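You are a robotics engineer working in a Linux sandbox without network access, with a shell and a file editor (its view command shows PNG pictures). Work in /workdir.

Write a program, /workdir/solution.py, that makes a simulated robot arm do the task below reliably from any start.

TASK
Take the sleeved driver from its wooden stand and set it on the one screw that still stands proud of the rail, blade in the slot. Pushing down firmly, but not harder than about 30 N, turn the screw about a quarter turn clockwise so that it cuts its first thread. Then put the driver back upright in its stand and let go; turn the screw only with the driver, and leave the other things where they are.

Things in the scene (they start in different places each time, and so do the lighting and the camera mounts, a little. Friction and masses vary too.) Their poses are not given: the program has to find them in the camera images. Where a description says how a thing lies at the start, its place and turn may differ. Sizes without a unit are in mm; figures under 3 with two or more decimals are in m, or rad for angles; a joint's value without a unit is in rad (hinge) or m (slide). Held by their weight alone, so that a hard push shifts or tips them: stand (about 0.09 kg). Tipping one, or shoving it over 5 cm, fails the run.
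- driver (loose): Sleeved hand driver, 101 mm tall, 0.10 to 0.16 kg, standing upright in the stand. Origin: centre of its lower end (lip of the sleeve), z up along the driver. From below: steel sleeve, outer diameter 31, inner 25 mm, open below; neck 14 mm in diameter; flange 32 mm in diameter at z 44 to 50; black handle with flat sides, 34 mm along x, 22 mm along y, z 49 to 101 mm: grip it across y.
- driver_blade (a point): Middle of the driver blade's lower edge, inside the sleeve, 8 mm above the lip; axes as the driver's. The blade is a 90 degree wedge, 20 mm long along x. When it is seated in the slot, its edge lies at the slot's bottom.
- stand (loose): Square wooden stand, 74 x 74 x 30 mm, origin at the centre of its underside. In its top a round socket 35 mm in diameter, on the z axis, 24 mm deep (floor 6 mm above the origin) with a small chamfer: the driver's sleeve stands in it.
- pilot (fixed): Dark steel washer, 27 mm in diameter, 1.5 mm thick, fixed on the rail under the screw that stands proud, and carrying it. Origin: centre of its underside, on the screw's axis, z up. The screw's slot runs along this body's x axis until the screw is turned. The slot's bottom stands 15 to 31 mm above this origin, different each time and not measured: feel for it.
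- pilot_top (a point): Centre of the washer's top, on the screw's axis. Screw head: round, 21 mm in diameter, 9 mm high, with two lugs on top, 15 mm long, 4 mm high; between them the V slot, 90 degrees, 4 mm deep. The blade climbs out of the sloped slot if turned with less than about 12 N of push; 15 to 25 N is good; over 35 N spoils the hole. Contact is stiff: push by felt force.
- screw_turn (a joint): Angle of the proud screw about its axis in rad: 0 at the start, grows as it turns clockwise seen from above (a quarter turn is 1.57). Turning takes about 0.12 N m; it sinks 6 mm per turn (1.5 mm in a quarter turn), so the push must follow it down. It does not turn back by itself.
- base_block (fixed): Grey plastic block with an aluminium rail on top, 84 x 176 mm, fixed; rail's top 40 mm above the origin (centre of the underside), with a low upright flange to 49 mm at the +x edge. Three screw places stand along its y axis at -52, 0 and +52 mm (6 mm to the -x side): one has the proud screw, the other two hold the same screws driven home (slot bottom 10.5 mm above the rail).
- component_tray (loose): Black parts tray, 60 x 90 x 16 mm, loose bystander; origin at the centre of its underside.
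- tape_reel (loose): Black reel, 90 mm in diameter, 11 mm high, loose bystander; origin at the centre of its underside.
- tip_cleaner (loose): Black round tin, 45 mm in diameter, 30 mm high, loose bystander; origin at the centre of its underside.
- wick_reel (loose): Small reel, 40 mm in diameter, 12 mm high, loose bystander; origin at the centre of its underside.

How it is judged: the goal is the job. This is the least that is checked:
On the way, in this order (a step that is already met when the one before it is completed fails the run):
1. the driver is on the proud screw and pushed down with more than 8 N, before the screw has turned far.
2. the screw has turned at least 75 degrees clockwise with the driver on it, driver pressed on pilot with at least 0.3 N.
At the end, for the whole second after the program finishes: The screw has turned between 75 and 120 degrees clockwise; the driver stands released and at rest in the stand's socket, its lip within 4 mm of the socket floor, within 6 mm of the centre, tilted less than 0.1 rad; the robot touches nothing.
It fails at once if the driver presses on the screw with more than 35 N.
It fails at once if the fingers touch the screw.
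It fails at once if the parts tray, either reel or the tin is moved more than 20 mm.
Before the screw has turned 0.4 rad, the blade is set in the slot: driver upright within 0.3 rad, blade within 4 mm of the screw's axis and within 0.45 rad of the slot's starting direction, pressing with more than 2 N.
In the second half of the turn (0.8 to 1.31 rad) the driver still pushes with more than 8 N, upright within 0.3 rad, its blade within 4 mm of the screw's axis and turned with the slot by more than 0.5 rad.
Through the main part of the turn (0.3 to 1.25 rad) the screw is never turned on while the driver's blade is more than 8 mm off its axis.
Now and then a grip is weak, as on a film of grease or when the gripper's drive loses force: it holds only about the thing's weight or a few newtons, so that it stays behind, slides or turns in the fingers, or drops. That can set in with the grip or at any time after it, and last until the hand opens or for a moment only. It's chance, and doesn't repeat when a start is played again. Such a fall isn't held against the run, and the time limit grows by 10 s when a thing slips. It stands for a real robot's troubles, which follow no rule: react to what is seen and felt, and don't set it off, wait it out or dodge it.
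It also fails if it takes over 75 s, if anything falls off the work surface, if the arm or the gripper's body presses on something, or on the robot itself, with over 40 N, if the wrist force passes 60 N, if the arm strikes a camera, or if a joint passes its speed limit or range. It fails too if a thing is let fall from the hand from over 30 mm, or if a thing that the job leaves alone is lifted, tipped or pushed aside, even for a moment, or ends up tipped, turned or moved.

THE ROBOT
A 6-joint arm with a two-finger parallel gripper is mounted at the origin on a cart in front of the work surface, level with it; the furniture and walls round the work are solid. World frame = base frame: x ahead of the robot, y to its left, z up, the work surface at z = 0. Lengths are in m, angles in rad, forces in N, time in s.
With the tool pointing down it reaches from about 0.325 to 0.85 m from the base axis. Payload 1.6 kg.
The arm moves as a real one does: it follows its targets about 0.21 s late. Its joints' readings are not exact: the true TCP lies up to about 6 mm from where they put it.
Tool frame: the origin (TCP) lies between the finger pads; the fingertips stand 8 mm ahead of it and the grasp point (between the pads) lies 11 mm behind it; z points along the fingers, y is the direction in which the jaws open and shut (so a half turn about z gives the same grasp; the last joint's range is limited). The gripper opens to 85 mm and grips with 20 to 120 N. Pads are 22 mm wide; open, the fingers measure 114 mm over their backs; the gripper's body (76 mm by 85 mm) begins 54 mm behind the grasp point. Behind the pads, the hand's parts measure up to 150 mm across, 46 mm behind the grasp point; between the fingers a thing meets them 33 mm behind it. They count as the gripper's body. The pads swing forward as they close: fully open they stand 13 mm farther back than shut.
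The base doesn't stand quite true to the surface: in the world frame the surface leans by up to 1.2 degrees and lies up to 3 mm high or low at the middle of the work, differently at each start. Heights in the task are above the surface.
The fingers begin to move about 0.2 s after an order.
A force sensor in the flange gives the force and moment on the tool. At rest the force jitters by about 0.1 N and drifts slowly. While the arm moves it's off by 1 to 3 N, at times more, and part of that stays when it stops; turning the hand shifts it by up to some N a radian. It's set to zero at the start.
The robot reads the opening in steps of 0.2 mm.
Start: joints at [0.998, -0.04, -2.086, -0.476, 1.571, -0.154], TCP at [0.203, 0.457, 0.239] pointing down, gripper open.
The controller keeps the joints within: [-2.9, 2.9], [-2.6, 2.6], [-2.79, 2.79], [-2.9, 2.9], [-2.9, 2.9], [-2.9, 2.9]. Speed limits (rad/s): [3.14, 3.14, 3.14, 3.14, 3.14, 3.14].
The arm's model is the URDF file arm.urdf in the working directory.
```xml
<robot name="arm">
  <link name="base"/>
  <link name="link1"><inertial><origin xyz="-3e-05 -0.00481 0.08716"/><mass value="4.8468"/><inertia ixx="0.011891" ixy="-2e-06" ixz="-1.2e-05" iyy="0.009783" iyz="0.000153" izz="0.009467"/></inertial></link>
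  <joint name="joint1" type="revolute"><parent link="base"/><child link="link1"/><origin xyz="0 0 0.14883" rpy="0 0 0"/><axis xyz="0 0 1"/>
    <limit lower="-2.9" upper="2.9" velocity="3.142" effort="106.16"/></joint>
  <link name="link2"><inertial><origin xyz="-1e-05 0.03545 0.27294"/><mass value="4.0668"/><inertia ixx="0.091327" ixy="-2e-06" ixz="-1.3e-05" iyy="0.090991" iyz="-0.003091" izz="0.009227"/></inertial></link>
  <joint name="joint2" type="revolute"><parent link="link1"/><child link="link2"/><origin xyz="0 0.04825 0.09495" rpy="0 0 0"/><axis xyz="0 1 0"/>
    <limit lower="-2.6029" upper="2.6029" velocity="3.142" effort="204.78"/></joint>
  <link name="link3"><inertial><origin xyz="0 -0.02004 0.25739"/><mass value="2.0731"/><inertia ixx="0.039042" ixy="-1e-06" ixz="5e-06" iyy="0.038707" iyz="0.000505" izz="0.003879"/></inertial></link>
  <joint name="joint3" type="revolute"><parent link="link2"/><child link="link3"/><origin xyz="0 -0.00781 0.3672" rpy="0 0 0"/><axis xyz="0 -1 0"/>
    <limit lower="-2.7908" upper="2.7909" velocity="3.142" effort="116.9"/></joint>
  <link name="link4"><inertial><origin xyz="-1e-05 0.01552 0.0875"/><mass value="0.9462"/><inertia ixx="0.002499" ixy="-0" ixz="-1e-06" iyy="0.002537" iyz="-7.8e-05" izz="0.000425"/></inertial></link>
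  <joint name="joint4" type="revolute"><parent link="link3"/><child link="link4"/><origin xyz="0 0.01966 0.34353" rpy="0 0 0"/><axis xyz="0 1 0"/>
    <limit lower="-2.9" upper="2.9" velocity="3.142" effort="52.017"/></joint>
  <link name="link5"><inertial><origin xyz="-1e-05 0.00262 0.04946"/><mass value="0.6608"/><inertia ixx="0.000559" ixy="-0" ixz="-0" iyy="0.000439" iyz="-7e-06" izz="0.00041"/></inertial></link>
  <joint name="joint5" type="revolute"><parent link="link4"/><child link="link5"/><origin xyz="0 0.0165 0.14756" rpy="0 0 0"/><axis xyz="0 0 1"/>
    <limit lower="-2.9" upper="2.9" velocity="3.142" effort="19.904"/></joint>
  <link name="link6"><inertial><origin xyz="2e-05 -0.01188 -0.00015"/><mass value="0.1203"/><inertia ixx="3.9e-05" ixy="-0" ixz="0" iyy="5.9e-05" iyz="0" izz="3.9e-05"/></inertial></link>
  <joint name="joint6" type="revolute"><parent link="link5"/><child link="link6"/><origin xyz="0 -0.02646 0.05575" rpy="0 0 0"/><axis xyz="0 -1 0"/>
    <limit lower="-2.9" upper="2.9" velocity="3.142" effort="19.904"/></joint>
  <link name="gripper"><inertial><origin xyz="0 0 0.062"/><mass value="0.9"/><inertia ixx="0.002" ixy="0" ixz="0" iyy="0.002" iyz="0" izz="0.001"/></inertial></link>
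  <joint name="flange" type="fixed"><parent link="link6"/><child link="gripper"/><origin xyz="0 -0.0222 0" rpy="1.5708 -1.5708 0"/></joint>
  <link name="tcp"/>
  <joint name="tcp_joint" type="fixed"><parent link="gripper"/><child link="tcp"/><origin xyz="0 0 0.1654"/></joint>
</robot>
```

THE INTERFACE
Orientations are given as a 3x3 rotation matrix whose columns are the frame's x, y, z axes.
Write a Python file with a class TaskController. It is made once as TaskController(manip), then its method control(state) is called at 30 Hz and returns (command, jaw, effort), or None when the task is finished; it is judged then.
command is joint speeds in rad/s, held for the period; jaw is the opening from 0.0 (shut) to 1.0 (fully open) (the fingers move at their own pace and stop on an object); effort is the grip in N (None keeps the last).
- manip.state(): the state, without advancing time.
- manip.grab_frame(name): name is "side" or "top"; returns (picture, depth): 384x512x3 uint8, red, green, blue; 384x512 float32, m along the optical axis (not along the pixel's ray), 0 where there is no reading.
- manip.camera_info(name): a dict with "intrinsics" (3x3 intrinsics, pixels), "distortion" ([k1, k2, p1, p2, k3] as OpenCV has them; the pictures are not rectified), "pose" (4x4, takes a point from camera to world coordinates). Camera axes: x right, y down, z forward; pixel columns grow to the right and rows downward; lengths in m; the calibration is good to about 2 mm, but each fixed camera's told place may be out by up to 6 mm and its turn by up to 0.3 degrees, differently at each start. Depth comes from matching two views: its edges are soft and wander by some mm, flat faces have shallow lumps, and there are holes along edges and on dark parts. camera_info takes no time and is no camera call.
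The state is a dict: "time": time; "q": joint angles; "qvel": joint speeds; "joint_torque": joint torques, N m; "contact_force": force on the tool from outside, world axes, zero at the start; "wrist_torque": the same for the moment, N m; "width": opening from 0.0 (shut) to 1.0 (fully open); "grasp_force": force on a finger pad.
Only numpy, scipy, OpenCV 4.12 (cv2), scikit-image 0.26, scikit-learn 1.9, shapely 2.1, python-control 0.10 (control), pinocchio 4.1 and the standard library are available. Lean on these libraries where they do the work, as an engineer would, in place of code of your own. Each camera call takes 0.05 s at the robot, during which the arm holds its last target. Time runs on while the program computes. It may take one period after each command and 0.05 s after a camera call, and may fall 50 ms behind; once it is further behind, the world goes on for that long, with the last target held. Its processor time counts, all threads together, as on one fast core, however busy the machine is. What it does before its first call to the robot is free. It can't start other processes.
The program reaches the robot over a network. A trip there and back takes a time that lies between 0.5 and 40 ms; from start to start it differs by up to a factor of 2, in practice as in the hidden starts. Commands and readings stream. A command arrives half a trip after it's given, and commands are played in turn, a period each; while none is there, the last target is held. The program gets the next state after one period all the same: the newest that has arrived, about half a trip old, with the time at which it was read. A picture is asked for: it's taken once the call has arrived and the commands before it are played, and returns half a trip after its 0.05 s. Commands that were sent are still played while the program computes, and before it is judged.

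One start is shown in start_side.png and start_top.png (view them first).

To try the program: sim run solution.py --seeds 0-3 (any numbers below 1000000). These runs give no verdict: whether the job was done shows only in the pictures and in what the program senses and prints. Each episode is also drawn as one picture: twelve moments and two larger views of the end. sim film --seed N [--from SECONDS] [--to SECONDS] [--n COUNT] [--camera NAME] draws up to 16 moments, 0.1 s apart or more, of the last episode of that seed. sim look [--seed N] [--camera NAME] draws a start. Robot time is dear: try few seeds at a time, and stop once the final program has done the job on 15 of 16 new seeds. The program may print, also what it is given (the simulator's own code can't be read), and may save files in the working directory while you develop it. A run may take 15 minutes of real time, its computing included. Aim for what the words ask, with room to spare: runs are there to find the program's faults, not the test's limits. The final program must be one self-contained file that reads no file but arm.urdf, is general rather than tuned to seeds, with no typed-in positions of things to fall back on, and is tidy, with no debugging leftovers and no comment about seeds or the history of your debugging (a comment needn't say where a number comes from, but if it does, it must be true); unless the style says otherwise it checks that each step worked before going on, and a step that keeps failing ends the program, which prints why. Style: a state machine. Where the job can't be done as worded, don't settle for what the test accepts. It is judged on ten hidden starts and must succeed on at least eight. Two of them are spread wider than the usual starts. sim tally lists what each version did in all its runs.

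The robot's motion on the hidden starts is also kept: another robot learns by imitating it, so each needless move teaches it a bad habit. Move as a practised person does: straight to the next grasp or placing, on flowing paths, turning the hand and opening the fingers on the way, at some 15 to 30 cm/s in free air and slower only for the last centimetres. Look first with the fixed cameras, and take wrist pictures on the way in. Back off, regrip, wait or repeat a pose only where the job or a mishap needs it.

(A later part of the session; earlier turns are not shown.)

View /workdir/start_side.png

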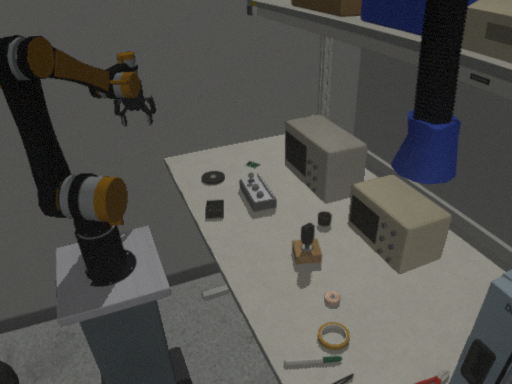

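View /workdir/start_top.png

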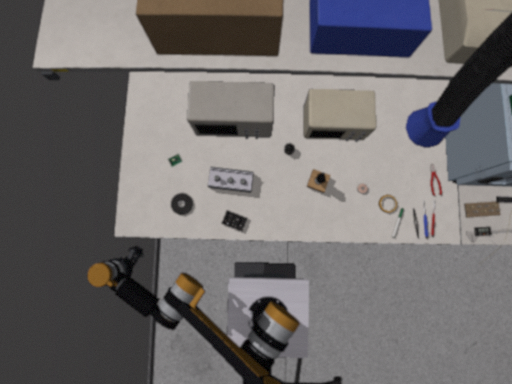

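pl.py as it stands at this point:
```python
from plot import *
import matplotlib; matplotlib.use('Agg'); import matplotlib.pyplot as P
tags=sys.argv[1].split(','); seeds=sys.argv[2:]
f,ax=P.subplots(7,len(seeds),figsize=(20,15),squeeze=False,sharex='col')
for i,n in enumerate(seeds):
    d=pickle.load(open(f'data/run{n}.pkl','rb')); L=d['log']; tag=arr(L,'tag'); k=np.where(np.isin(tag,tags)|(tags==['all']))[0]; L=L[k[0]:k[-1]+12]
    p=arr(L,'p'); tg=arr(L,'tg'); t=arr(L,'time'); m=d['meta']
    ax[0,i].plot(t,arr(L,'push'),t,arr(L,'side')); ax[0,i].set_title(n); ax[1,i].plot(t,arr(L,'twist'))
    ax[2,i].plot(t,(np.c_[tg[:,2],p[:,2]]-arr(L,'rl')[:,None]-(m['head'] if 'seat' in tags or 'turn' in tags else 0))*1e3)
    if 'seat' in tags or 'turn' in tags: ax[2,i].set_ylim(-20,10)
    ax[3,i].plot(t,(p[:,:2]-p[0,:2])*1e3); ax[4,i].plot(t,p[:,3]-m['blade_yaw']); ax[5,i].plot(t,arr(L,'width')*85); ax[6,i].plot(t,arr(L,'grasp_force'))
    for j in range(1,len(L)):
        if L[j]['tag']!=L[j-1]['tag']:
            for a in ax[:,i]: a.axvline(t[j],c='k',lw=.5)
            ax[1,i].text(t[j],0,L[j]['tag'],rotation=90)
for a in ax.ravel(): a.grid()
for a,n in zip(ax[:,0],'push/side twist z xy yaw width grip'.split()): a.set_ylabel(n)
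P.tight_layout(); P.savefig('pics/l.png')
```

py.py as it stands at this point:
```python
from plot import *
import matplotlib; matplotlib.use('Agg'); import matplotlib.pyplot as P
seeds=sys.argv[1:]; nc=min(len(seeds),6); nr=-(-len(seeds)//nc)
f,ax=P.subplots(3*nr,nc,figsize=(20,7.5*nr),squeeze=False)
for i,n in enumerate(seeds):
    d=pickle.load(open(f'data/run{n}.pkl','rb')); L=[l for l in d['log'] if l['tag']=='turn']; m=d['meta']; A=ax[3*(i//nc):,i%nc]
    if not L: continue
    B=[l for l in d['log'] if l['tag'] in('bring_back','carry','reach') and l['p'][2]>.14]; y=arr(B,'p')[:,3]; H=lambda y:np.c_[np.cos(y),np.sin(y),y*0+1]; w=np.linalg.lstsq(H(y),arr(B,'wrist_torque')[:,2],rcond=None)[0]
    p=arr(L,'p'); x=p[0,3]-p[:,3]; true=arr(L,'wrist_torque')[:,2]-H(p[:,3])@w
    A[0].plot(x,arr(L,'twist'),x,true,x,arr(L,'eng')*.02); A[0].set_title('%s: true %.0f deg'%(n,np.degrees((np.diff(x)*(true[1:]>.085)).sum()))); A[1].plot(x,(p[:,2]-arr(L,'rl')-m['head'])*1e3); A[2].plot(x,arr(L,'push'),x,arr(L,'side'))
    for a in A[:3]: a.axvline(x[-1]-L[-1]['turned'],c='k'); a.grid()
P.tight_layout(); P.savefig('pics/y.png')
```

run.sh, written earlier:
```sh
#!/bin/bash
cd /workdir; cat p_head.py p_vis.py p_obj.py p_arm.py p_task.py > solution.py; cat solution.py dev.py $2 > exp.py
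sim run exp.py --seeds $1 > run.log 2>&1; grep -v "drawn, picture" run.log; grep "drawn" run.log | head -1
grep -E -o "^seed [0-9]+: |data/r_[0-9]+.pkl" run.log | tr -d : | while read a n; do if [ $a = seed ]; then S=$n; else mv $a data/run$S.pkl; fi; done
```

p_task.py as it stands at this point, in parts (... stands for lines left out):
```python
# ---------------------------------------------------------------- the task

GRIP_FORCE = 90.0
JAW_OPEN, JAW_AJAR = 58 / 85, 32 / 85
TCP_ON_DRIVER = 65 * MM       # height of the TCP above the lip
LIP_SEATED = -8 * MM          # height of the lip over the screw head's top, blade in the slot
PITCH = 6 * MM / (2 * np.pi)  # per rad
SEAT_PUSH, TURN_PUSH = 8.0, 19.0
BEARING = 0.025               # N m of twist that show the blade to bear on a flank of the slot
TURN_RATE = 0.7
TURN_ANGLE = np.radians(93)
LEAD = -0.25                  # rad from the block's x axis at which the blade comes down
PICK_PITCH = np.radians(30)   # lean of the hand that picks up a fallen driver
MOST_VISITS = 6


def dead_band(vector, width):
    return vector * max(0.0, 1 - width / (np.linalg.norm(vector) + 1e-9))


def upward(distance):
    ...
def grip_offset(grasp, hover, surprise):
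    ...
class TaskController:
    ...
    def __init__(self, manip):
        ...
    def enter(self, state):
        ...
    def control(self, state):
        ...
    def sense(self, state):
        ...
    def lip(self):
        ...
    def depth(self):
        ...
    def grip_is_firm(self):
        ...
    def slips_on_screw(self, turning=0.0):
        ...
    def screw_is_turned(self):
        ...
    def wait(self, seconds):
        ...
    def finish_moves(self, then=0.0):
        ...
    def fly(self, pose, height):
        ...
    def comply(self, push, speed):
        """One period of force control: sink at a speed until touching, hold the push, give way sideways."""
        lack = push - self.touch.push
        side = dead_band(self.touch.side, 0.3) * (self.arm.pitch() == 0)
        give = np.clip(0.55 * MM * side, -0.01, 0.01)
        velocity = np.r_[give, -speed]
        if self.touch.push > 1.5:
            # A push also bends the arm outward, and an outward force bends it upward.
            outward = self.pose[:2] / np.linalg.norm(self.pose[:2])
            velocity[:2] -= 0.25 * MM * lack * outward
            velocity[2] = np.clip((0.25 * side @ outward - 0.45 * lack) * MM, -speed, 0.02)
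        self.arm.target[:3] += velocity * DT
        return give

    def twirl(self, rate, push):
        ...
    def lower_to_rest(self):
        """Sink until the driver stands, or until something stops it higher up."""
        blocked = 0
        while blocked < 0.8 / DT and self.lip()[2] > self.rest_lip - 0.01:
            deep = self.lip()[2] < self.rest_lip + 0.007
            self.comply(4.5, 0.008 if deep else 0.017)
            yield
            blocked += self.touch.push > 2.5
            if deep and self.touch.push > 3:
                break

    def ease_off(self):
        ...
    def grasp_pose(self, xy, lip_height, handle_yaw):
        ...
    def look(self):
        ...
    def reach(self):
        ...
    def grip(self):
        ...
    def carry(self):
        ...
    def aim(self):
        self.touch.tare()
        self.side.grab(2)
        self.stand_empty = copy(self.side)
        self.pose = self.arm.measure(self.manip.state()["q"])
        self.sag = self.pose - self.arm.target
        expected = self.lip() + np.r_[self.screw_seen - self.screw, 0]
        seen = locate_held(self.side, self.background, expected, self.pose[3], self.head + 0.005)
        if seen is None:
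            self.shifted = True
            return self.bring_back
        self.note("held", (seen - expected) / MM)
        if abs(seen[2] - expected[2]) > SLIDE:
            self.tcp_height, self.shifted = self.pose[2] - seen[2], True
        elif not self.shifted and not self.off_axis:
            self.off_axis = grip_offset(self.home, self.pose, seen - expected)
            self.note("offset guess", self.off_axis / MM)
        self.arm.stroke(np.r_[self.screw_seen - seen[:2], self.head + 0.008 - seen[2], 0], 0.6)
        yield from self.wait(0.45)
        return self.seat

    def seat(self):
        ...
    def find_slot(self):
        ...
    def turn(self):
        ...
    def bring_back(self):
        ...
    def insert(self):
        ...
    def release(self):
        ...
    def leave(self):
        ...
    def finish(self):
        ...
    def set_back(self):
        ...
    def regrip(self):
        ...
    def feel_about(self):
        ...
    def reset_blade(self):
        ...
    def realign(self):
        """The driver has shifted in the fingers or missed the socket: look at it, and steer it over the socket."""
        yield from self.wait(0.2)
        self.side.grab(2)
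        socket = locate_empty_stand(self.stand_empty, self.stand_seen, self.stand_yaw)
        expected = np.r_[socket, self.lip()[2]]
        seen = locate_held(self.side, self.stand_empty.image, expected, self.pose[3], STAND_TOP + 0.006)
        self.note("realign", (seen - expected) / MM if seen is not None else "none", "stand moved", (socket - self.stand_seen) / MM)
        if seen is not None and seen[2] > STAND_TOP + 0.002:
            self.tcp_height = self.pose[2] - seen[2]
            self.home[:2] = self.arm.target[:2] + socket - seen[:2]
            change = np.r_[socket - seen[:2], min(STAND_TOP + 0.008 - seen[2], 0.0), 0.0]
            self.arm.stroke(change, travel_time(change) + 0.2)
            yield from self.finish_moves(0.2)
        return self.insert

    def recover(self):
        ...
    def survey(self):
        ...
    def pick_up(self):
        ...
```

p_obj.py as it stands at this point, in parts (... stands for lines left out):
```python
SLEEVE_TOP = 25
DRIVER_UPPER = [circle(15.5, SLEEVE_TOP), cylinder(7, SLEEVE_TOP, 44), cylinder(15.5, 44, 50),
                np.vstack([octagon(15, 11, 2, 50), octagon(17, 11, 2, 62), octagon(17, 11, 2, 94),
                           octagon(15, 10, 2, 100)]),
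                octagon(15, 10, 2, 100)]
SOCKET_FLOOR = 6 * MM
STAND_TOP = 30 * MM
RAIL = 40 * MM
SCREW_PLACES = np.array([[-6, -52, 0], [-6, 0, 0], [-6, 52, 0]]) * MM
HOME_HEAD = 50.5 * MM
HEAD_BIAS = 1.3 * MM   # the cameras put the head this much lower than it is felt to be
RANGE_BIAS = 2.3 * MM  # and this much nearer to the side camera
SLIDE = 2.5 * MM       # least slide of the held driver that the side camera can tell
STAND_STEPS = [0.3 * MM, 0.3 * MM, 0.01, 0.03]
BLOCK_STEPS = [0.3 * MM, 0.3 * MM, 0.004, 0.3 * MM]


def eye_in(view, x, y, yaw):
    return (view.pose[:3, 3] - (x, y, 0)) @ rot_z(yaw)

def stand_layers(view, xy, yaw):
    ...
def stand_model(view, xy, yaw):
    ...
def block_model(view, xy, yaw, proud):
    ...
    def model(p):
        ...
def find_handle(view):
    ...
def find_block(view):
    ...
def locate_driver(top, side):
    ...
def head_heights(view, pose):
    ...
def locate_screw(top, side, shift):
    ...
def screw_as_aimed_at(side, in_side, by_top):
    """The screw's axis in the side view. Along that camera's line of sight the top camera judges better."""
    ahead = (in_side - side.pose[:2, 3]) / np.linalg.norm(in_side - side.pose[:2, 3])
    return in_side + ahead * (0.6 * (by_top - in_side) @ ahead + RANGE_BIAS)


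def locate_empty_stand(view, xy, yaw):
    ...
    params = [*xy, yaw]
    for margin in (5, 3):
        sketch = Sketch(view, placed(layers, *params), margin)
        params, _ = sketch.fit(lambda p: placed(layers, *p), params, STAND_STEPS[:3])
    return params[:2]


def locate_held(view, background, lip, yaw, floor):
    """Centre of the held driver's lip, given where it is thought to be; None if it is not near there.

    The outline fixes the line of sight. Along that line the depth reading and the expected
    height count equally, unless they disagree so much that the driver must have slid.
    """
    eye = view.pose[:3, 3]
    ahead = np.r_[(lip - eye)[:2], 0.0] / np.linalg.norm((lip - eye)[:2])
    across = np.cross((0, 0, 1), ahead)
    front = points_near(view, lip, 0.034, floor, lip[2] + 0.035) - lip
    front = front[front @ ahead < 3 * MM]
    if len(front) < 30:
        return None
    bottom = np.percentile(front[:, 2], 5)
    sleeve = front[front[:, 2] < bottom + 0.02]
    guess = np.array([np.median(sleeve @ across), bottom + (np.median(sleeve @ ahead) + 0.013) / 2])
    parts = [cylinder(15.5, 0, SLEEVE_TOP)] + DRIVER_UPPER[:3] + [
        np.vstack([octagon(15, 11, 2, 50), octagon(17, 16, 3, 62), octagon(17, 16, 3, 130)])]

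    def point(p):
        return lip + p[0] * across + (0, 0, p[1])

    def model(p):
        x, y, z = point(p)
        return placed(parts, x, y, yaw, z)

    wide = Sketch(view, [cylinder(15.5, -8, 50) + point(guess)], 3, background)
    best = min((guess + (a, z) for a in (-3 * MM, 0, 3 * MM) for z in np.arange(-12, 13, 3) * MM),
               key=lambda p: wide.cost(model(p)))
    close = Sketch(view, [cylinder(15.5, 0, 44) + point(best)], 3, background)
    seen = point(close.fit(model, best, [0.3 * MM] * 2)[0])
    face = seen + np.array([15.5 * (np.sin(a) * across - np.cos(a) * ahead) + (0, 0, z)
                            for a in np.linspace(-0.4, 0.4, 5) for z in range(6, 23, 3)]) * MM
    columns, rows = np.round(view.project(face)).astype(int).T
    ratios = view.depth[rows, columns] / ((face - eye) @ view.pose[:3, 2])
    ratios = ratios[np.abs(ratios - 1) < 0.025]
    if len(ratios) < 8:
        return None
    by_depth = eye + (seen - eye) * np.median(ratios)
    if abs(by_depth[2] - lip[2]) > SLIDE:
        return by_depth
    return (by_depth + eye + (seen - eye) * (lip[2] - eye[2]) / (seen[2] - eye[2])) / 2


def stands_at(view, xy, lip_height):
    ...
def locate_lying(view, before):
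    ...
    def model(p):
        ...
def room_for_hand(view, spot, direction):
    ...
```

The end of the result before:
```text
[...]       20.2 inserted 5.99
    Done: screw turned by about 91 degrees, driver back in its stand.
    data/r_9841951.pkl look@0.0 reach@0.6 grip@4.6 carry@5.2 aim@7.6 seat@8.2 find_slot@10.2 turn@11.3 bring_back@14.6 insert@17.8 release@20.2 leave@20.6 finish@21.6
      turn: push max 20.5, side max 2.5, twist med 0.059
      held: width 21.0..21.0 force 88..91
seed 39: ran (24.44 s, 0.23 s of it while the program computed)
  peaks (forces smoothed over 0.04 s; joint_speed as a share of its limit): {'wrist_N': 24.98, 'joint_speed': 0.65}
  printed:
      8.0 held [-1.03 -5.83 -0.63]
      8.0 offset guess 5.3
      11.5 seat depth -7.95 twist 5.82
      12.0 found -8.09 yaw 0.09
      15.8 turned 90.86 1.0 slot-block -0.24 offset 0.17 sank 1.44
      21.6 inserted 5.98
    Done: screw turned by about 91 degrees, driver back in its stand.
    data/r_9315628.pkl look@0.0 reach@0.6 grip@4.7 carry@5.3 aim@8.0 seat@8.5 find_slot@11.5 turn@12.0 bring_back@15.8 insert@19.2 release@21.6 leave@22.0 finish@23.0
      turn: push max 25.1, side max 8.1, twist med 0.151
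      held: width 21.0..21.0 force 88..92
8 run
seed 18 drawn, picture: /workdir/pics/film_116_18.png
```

```bash
cd /workdir && OMP_NUM_THREADS=1 python3 pl.py grip,set_back,regrip 32 35; OMP_NUM_THREADS=1 python3 ev.py | grep -v jitter
```

View /workdir/pics/l.png

```text
[ 0.   4.4 -0.8  4.4 -0.8  0.9  1.7 -0.   1.8 63.7  1.2 -4.9 -4.2 -1.6]
[ 1.   1.8 -0.5  1.7 -0.5  3.7  1.2  0.1  3.9 58.2 -2.2 -0.   0.3  1. ]
[ 2.   5.7 -0.8  1.3 -0.8 -2.3  0.2  5.8 -1.1 65.8  0.7  0.  -0.   1. ]
[ 3.  -0.8  0.   1.1  0.   2.9 -1.4 -2.2 -0.9 67.3 -3.5 -1.6 -0.5 -0.6]
[ 4.   2.2 -1.1  1.  -1.1  1.6  3.6  1.3  5.8 70.1  0.5 -3.4 -2.1 -1.5]
[ 5.   0.8 -0.8 -0.6 -0.8  3.3  2.6  1.5  5.8 63.  -2.  -2.8 -2.5 -1. ]
[ 6.   3.2 -0.9  1.9 -0.9  1.7 -1.   1.5 -3.  59.1 -2.8  0.1  0.7  0.7]
[ 7.   0.4 -1.3  0.1 -1.3  2.9  2.3  0.3  1.3 65.8 -1.1 -0.8 -0.3 -0.3]
[ 9.   4.9 -1.4  4.3 -1.4 -1.1  1.8  0.7 -0.5 66.   0.9 -3.6 -3.5 -2.3]
[18.   2.3  0.8 -2.7  0.8  1.2  2.1  5.8  0.9 65.2  0.3 -4.2 -4.8 -4.1]
[19.  -0.7 -1.3 -0.8 -1.3  2.   0.6  0.1 -1.1 62.3 -1.2  1.5  2.6  2.1]
[20.   0.2 -3.9  1.5 -3.9 -1.6 -1.1 -1.6  0.  55.5 -1.2 -1.2 -1.5 -0.9]
[22.   1.9 -0.3  1.8 -0.3  0.2 -0.1  0.1  5.1 60.8 -1.9 -0.6 -0.6  0.4]
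[24.   0.7 -1.9  2.  -1.9  0.8  0.9 -1.6  3.8 61.3 -2.3 -1.7 -1.6 -0.5]
[25.   3.  -1.   3.1 -1.  -0.4 -2.  -0.2  2.9 68.5  1.9 -2.6 -2.7 -2.2]
[27.   0.  -1.5  0.8 -1.5  2.9 -0.9 -1.   0.3 60.5 -3.1 -3.4 -2.6 -1. ]
[28.   1.4 -1.   0.3 -1.   1.  -0.8  1.2  3.4 65.5 -1.2 -0.1 -0.4  0.4]
[29.   0.3 -2.4 -0.5 -2.4  1.3 -1.7  1.1  1.3 55.  -1.3 -0.7 -0.2  1.4]
[30.   1.   1.8  1.6  1.8  1.9  0.7 -0.6  3.7 67.8 -2.3 -2.5 -4.7 -3.2]
[31.   0.8 -0.6  0.9 -0.6  2.2  1.5 -0.2  3.9 55.8 -1.  -2.6 -2.2 -1.7]
Traceback (most recent call last):
  File "/workdir/ev.py", line 25, in <module>
    pa=p[np.where(tag=='aim')[0][0]]; lip=np.r_[pa[:2]+(B-A_)/2,pa[2]-tcp]; both=locate_held(side,bg,lip,pa[3],h+.008); eye=side.pose[:3,3]; byh=eye+(both-eye)*(lip[2]-eye[2])/(both[2]-eye[2]); J=np.array([locate_held(side,bg,lip+[x,y,z],pa[3],h+.008) for x,y,z in((.008,0,0),(0,.008,0),(-.006,-.008,0),(0,0,.02))]); print('      jitter',((J-both)*1e3).ravel())
                                                                                                                                                                                                    ~~~~~~~~^^^^^^^^^^^^^^^^^^^^^^^^^^^^^^^^^^^^^^^^^^^^^^^^^^^^^^^^^^^^^^^^^^^^^^^^^^^^^^^^^^^^^^^^^^^^^^^^^^^^^^^^^^^^^^^
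ValueError: setting an array element with a sequence. The requested array has an inhomogeneous shape after 1 dimensions. The detected shape was (4,) + inhomogeneous part.
```

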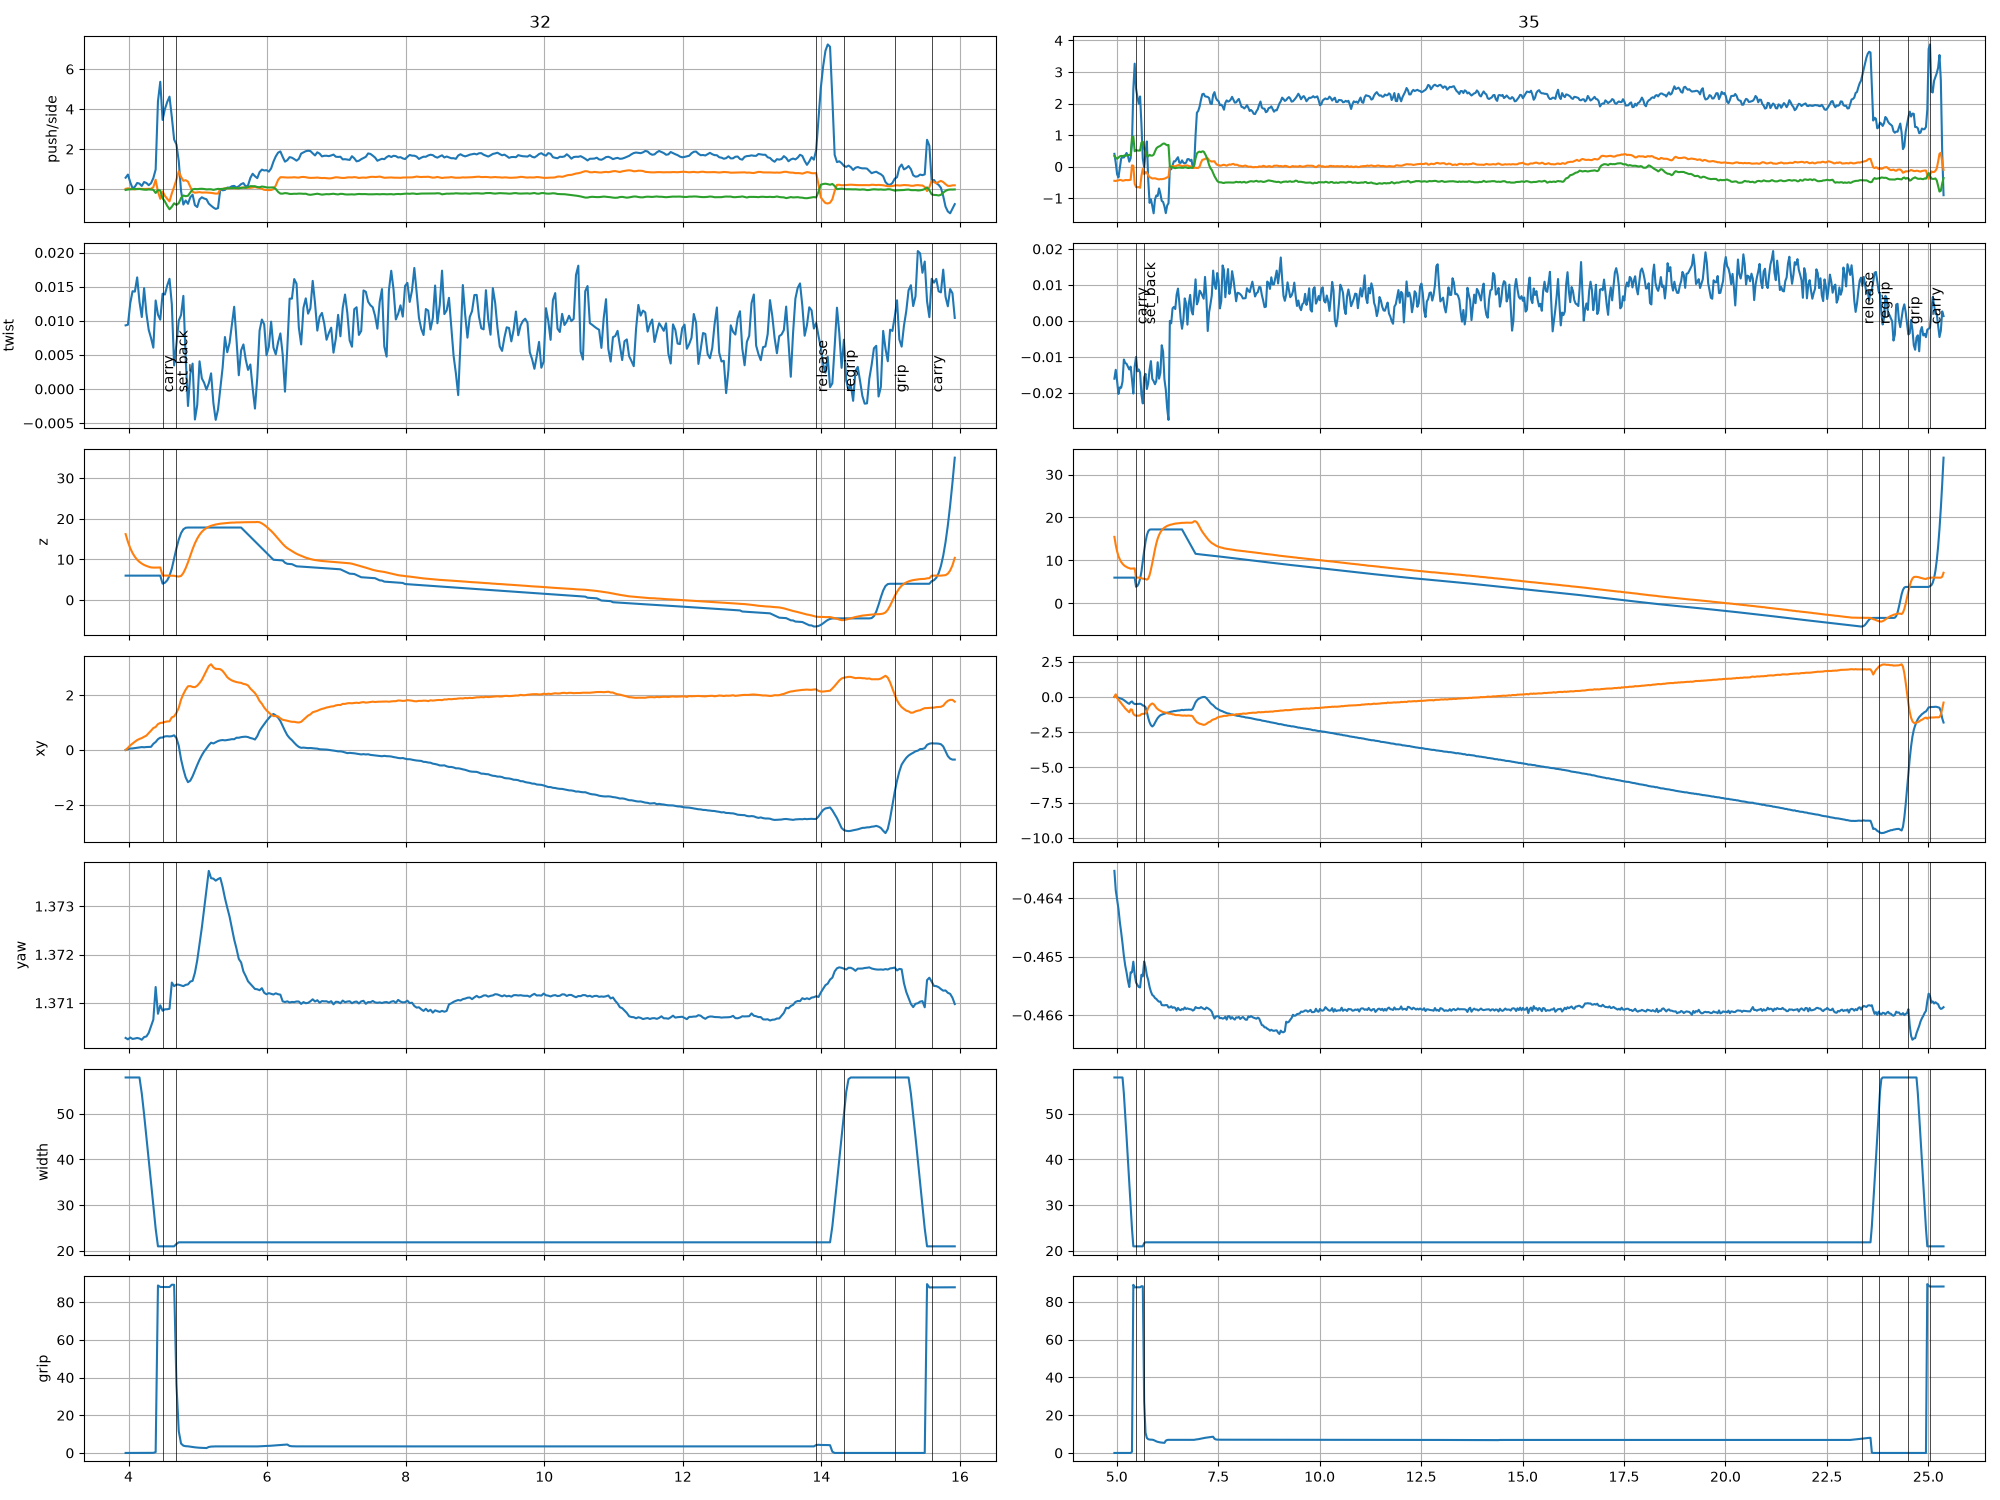

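```bash
cd /workdir && python3 - <<'E'
def sub(f,a,b):
    s=open(f).read(); assert s.count(a)==1,(f,a,s.count(a)); open(f,'w').write(s.replace(a,b))
T='p_task.py'; O='p_obj.py'
sub(T,'        if self.touch.push > 1.5:\n','        if self.touch.push > TOUCHING:\n')
sub(T,'SEAT_PUSH, TURN_PUSH = 8.0, 19.0','TOUCHING, SEAT_PUSH, TURN_PUSH = 2.5, 8.0, 19.0')
sub(T,'self.lip()[2] > self.rest_lip - 0.01:','self.lip()[2] > self.rest_lip - (0.001 if self.weak_for else 0.01):')
sub(T,'''            blocked += self.touch.push > 2.5
            if deep and self.touch.push > 3:''','''            blocked += self.touch.push > TOUCHING
            if deep and self.touch.push > TOUCHING:''')
sub(T,'''        seen = locate_held(self.side, self.background, expected, self.pose[3], self.head + 0.005)
''','''        slide = SLIDE if self.shifted else 2 * SLIDE
        seen = locate_held(self.side, self.background, expected, self.pose[3], self.head + 0.005, slide)
''')
sub(T,'expected[2]) > SLIDE:','expected[2]) > slide:')
sub(T,'STAND_TOP + 0.006)\n','STAND_TOP + 0.006, SLIDE)\n')
sub(T,'MOST_VISITS = 6','SLIDE = 2.3 * MM              # least slide of the held driver that the side camera can tell\nMOST_VISITS = 6')
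sub(O,'SLIDE = 2.5 * MM       # least slide of the held driver that the side camera can tell\n','')
sub(O,'> SLIDE:','> slide:')
sub(O,'lip, yaw, floor):','lip, yaw, floor, slide):')
sub(O,'unless they disagree so much that the driver must have slid.','unless they disagree by more than `slide`: then the driver has slid.')
sub(O,'RANGE_BIAS = 2.3 * MM  # and this much nearer to the side camera\n','RANGE_BIAS = 2.3 * MM  # and this much nearer to the side camera\nLEFT_BIAS = 0.8 * MM   # and this much further left in its picture\n')
sub(O,'''    return in_side + ahead * (0.6 * (by_top - in_side) @ ahead + RANGE_BIAS)''','''    right = np.array([ahead[1], -ahead[0]])
    return in_side + ahead * (0.6 * (by_top - in_side) @ ahead + RANGE_BIAS) + right * LEFT_BIAS''')
E
./run.sh 40-51; OMP_NUM_THREADS=1 python3 py.py 40 41 42 43 44 45 46 47 48 49 50 51
```

View /workdir/pics/y.png

```text
seed 40: ran (25.6 s, 0.33 s of it while the program computed)
  peaks (forces smoothed over 0.04 s; joint_speed as a share of its limit): {'wrist_N': 20.82, 'joint_speed': 0.56}
  printed:
      8.6 held [ 1.65 -9.55  0.15]
      8.6 offset guess 6.07
      12.3 seat depth -8.4 twist 4.97
      12.8 found -8.63 yaw 0.1
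      16.6 turned 91.07 1.0 slot-block -0.2 offset 4.34 sank 1.34
      22.8 inserted 5.97
    Done: screw turned by about 91 degrees, driver back in its stand.
    data/r_1583761.pkl look@0.0 reach@0.7 grip@4.9 carry@5.5 aim@8.6 seat@9.1 find_slot@12.3 turn@12.8 bring_back@16.6 insert@20.3 release@22.8 leave@23.2 finish@24.2
      turn: push max 22.5, side max 3.5, twist med 0.090
      held: width 21.0..21.0 force 88..91
seed 41: ran (24.2 s, 0.33 s of it while the program computed)
  peaks (forces smoothed over 0.04 s; joint_speed as a share of its limit): {'wrist_N': 17.94, 'joint_speed': 0.6}
  printed:
      7.5 held [-0.2  -3.27  0.12]
      7.5 offset guess 2.34
      10.0 seat depth -5.65 twist -0.24
      12.1 found -8.41 yaw 0.67
      15.5 turned 90.71 1.0 slot-block 0.37 offset 4.23 sank 1.32
      21.4 inserted 6.03
    Done: screw turned by about 91 degrees, driver back in its stand.
    data/r_125547.pkl look@0.0 reach@0.7 grip@4.0 carry@4.6 aim@7.5 seat@8.1 find_slot@10.0 turn@12.1 bring_back@15.5 insert@19.0 release@21.4 leave@21.8 finish@22.8
      turn: push max 18.9, side max 2.6, twist med 0.128
      held: width 21.0..21.0 force 87..90
seed 42: ran (22.07 s, 0.29 s of it while the program computed)
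  peaks (forces smoothed over 0.04 s; joint_speed as a share of its limit): {'wrist_N': 21.82, 'joint_speed': 0.5}
  printed:
      7.6 held [-1.27 -4.03  0.4 ]
      7.6 offset guess 2.6
      10.3 seat depth -8.39 twist -1.66
      10.5 found -8.39 yaw 0.01
      13.5 turned 91.33 1.0 slot-block -0.29 offset -1.38 sank 1.23
      19.2 inserted 6.03
    Done: screw turned by about 91 degrees, driver back in its stand.
    data/r_782871.pkl look@0.0 reach@0.6 grip@4.3 carry@4.8 aim@7.6 seat@8.2 find_slot@10.3 turn@10.5 bring_back@13.5 insert@16.8 release@19.2 leave@19.6 finish@20.6
      turn: push max 23.3, side max 6.2, twist med 0.182
      held: width 21.0..21.0 force 88..91
seed 43: ran (23.69 s, 0.32 s of it while the program computed)
  peaks (forces smoothed over 0.04 s; joint_speed as a share of its limit): {'wrist_N': 23.01, 'joint_speed': 0.66}
  printed:
      7.7 held [-1.45 -6.35 -6.51]
      10.7 seat depth -6.7 twist -6.78
      10.7 found -6.7 yaw 0.0
      14.3 turned 90.68 1.0 slot-block -0.43 offset -1.76 sank 1.42
      17.8 realign [ 1.25 -1.38  0.29] stand moved [-0.38 -0.63]
      20.9 inserted 6.74
    Done: screw turned by about 91 degrees, driver back in its stand.
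    data/r_9964050.pkl look@0.0 reach@0.7 grip@4.5 carry@5.0 aim@7.7 seat@8.3 turn@10.7 bring_back@14.3 realign@17.6 insert@18.6 release@20.9 leave@21.3 finish@22.3
      turn: push max 24.0, side max 3.1, twist med 0.005
      held: width 21.0..21.8 force 12..94
seed 44: ran (23.06 s, 0.35 s of it while the program computed)
  peaks (forces smoothed over 0.04 s; joint_speed as a share of its limit): {'wrist_N': 19.68, 'joint_speed': 0.62}
  printed:
      7.9 held [ 0.39 -1.25 -0.04]
      7.9 offset guess 1.05
      10.6 seat depth -7.78 twist -2.96
      10.8 found -7.86 yaw 0.0
      14.4 turned 90.56 1.0 slot-block -0.5 offset -1.16 sank 1.41
      20.2 inserted 6.02
    Done: screw turned by about 91 degrees, driver back in its stand.
    data/r_8787780.pkl look@0.0 reach@0.7 grip@4.8 carry@5.4 aim@7.9 seat@8.5 find_slot@10.6 turn@10.8 bring_back@14.4 insert@17.8 release@20.2 leave@20.6 finish@21.6
      turn: push max 21.7, side max 2.9, twist med 0.091
      held: width 21.0..21.0 force 88..91
seed 45: ran (23.86 s, 0.35 s of it while the program computed)
  peaks (forces smoothed over 0.04 s; joint_speed as a share of its limit): {'wrist_N': 19.06, 'joint_speed': 0.38}
  printed:
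      8.3 held [-2.69 -5.7   0.61]
      8.3 offset guess 2.02
      10.9 seat depth -7.66 twist 6.76
      11.8 found -8.65 yaw 0.26
      15.2 turned 90.88 1.0 slot-block -0.08 offset 1.58 sank 1.36
      21.0 inserted 6.0
    Done: screw turned by about 91 degrees, driver back in its stand.
    data/r_918861.pkl look@0.0 reach@0.7 grip@4.9 carry@5.5 aim@8.3 seat@8.9 find_slot@10.9 turn@11.8 bring_back@15.2 insert@18.6 release@21.0 leave@21.4 finish@22.4
      turn: push max 20.8, side max 2.4, twist med 0.141
      held: width 21.0..21.0 force 87..90
seed 46: ran (23.48 s, 0.31 s of it while the program computed)
  peaks (forces smoothed over 0.04 s; joint_speed as a share of its limit): {'wrist_N': 20.71, 'joint_speed': 0.64}
  printed:
      7.8 held [-1.33 -2.43  0.66]
      7.8 offset guess 2.26
      10.1 seat depth -4.99 twist 0.22
      11.5 found -7.86 yaw 0.41
      14.9 turned 90.77 1.0 slot-block 0.09 offset 0.49 sank 1.36
      20.6 inserted 6.02
    Done: screw turned by about 91 degrees, driver back in its stand.
    data/r_411120.pkl look@0.0 reach@0.6 grip@4.5 carry@5.0 aim@7.8 seat@8.4 find_slot@10.1 turn@11.5 bring_back@14.9 insert@18.2 release@20.6 leave@21.0 finish@22.0
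      turn: push max 22.3, side max 4.4, twist med 0.137
      held: width 21.0..21.0 force 88..91
seed 47: ran (24.1 s, 0.33 s of it while the program computed)
  peaks (forces smoothed over 0.04 s; joint_speed as a share of its limit): {'wrist_N': 18.97, 'joint_speed': 0.7}
  printed:
      7.7 held [-0.19 -2.04  1.08]
      7.7 offset guess 1.48
      11.1 seat depth -8.03 twist 6.21
      11.8 found -8.71 yaw 0.18
      15.4 turned 90.84 1.0 slot-block -0.12 offset 0.85 sank 1.33
      21.3 inserted 6.0
    Done: screw turned by about 91 degrees, driver back in its stand.
    data/r_9945903.pkl look@0.0 reach@0.7 grip@4.2 carry@4.7 aim@7.7 seat@8.2 find_slot@11.1 turn@11.8 bring_back@15.4 insert@18.8 release@21.3 leave@21.7 finish@22.7
      turn: push max 20.5, side max 2.4, twist med 0.118
      held: width 21.0..21.0 force 88..91
seed 48: ran (23.66 s, 0.32 s of it while the program computed)
  peaks (forces smoothed over 0.04 s; joint_speed as a share of its limit): {'wrist_N': 19.86, 'joint_speed': 0.69}
  printed:
      8.0 held [ 1.58 -6.7  -0.45]
      8.0 offset guess 4.98
      11.1 seat depth -6.6 twist 3.31
      11.5 found -6.71 yaw 0.06
      14.9 turned 90.73 1.0 slot-block -0.25 offset 4.28 sank 1.38
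      20.8 inserted 6.0
    Done: screw turned by about 91 degrees, driver back in its stand.
    data/r_433479.pkl look@0.0 reach@0.7 grip@4.5 carry@5.0 aim@8.0 seat@8.6 find_slot@11.1 turn@11.5 bring_back@14.9 insert@18.4 release@20.8 leave@21.2 finish@22.2
      turn: push max 21.7, side max 3.2, twist med 0.128
      held: width 21.0..21.0 force 87..91
seed 49: ran (25.82 s, 0.25 s of it while the program computed)
  peaks (forces smoothed over 0.04 s; joint_speed as a share of its limit): {'wrist_N': 25.02, 'joint_speed': 0.52}
  printed:
      7.8 held [ 0.63 -4.    1.  ]
      11.7 seat depth -8.02 twist 9.88
      12.5 found -8.51 yaw 0.26
      16.5 turned 91.38 1.0 slot-block -0.07 offset -2.97 sank 1.44
      20.0 realign [-2.73 -1.71  0.24] stand moved [-1.22 -2.26]
      23.0 inserted 6.39
    Done: screw turned by about 91 degrees, driver back in its stand.
    data/r_377423.pkl look@0.0 reach@0.6 grip@4.5 carry@5.0 aim@7.8 seat@8.4 regrip@10.2 grip@11.2 seat@11.6 find_slot@11.7 turn@12.5 bring_back@16.5 realign@19.8 insert@20.8 release@23.0 leave@23.4 finish@24.4
      turn: push max 26.2, side max 6.9, twist med 0.134
      held: width 21.0..23.3 force 20..89
seed 50: ran (24.04 s, 0.33 s of it while the program computed)
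  peaks (forces smoothed over 0.04 s; joint_speed as a share of its limit): {'wrist_N': 24.19, 'joint_speed': 0.48}
  printed:
      7.5 held [ 2.17 -5.61 -0.46]
      7.5 offset guess 5.12
      9.9 seat depth -5.45 twist 0.45
      12.0 found -8.05 yaw 0.77
      15.6 turned 90.64 1.0 slot-block 0.48 offset 8.5 sank 0.99
      21.2 inserted 6.01
    Done: screw turned by about 91 degrees, driver back in its stand.
    data/r_374944.pkl look@0.0 reach@0.7 grip@4.3 carry@4.8 aim@7.5 seat@8.0 find_slot@9.9 turn@12.0 bring_back@15.6 insert@18.8 release@21.2 leave@21.6 finish@22.6
      turn: push max 24.7, side max 5.3, twist med 0.150
      held: width 20.8..20.8 force 88..91
seed 51: ran (30.02 s, 0.25 s of it while the program computed)
  peaks (forces smoothed over 0.04 s; joint_speed as a share of its limit): {'wrist_N': 20.9, 'joint_speed': 0.47}
  printed:
      11.9 held [-1.28 -3.41 -0.14]
      11.9 offset guess 1.83
      15.0 seat depth -4.79 twist 2.23
      15.6 found -4.77 yaw 0.15
      16.2 turned 0.0 0.0 slot-block -0.04 offset 1.79 sank 0.0
      16.9 found -4.7 yaw 0.36
      17.4 turned 0.0 0.0 slot-block 0.22 offset 1.95 sank 0.0
      18.4 found -6.44 yaw 0.73
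      21.9 turned 90.92 1.0 slot-block 0.42 offset 6.55 sank 1.19
      27.2 inserted 5.97
    Done: screw turned by about 91 degrees, driver back in its stand.
    data/r_9623931.pkl look@0.0 reach@0.6 grip@4.5 carry@5.1 set_back@5.3 release@7.9 regrip@8.3 grip@9.0 carry@9.5 aim@11.9 seat@12.5 find_slot@15.0 turn@15.6 find_slot@16.2 turn@16.9 find_slot@17.4 turn@18.4 bring_back@21.9 insert@24.8 release@27.2 leave@27.6 finish@28.6
      turn: push max 22.1, side max 5.8, twist med 0.135
      held: width 20.8..21.1 force 86..99
12 run
seed 40 drawn, picture: /workdir/pics/film_128_40.png
```

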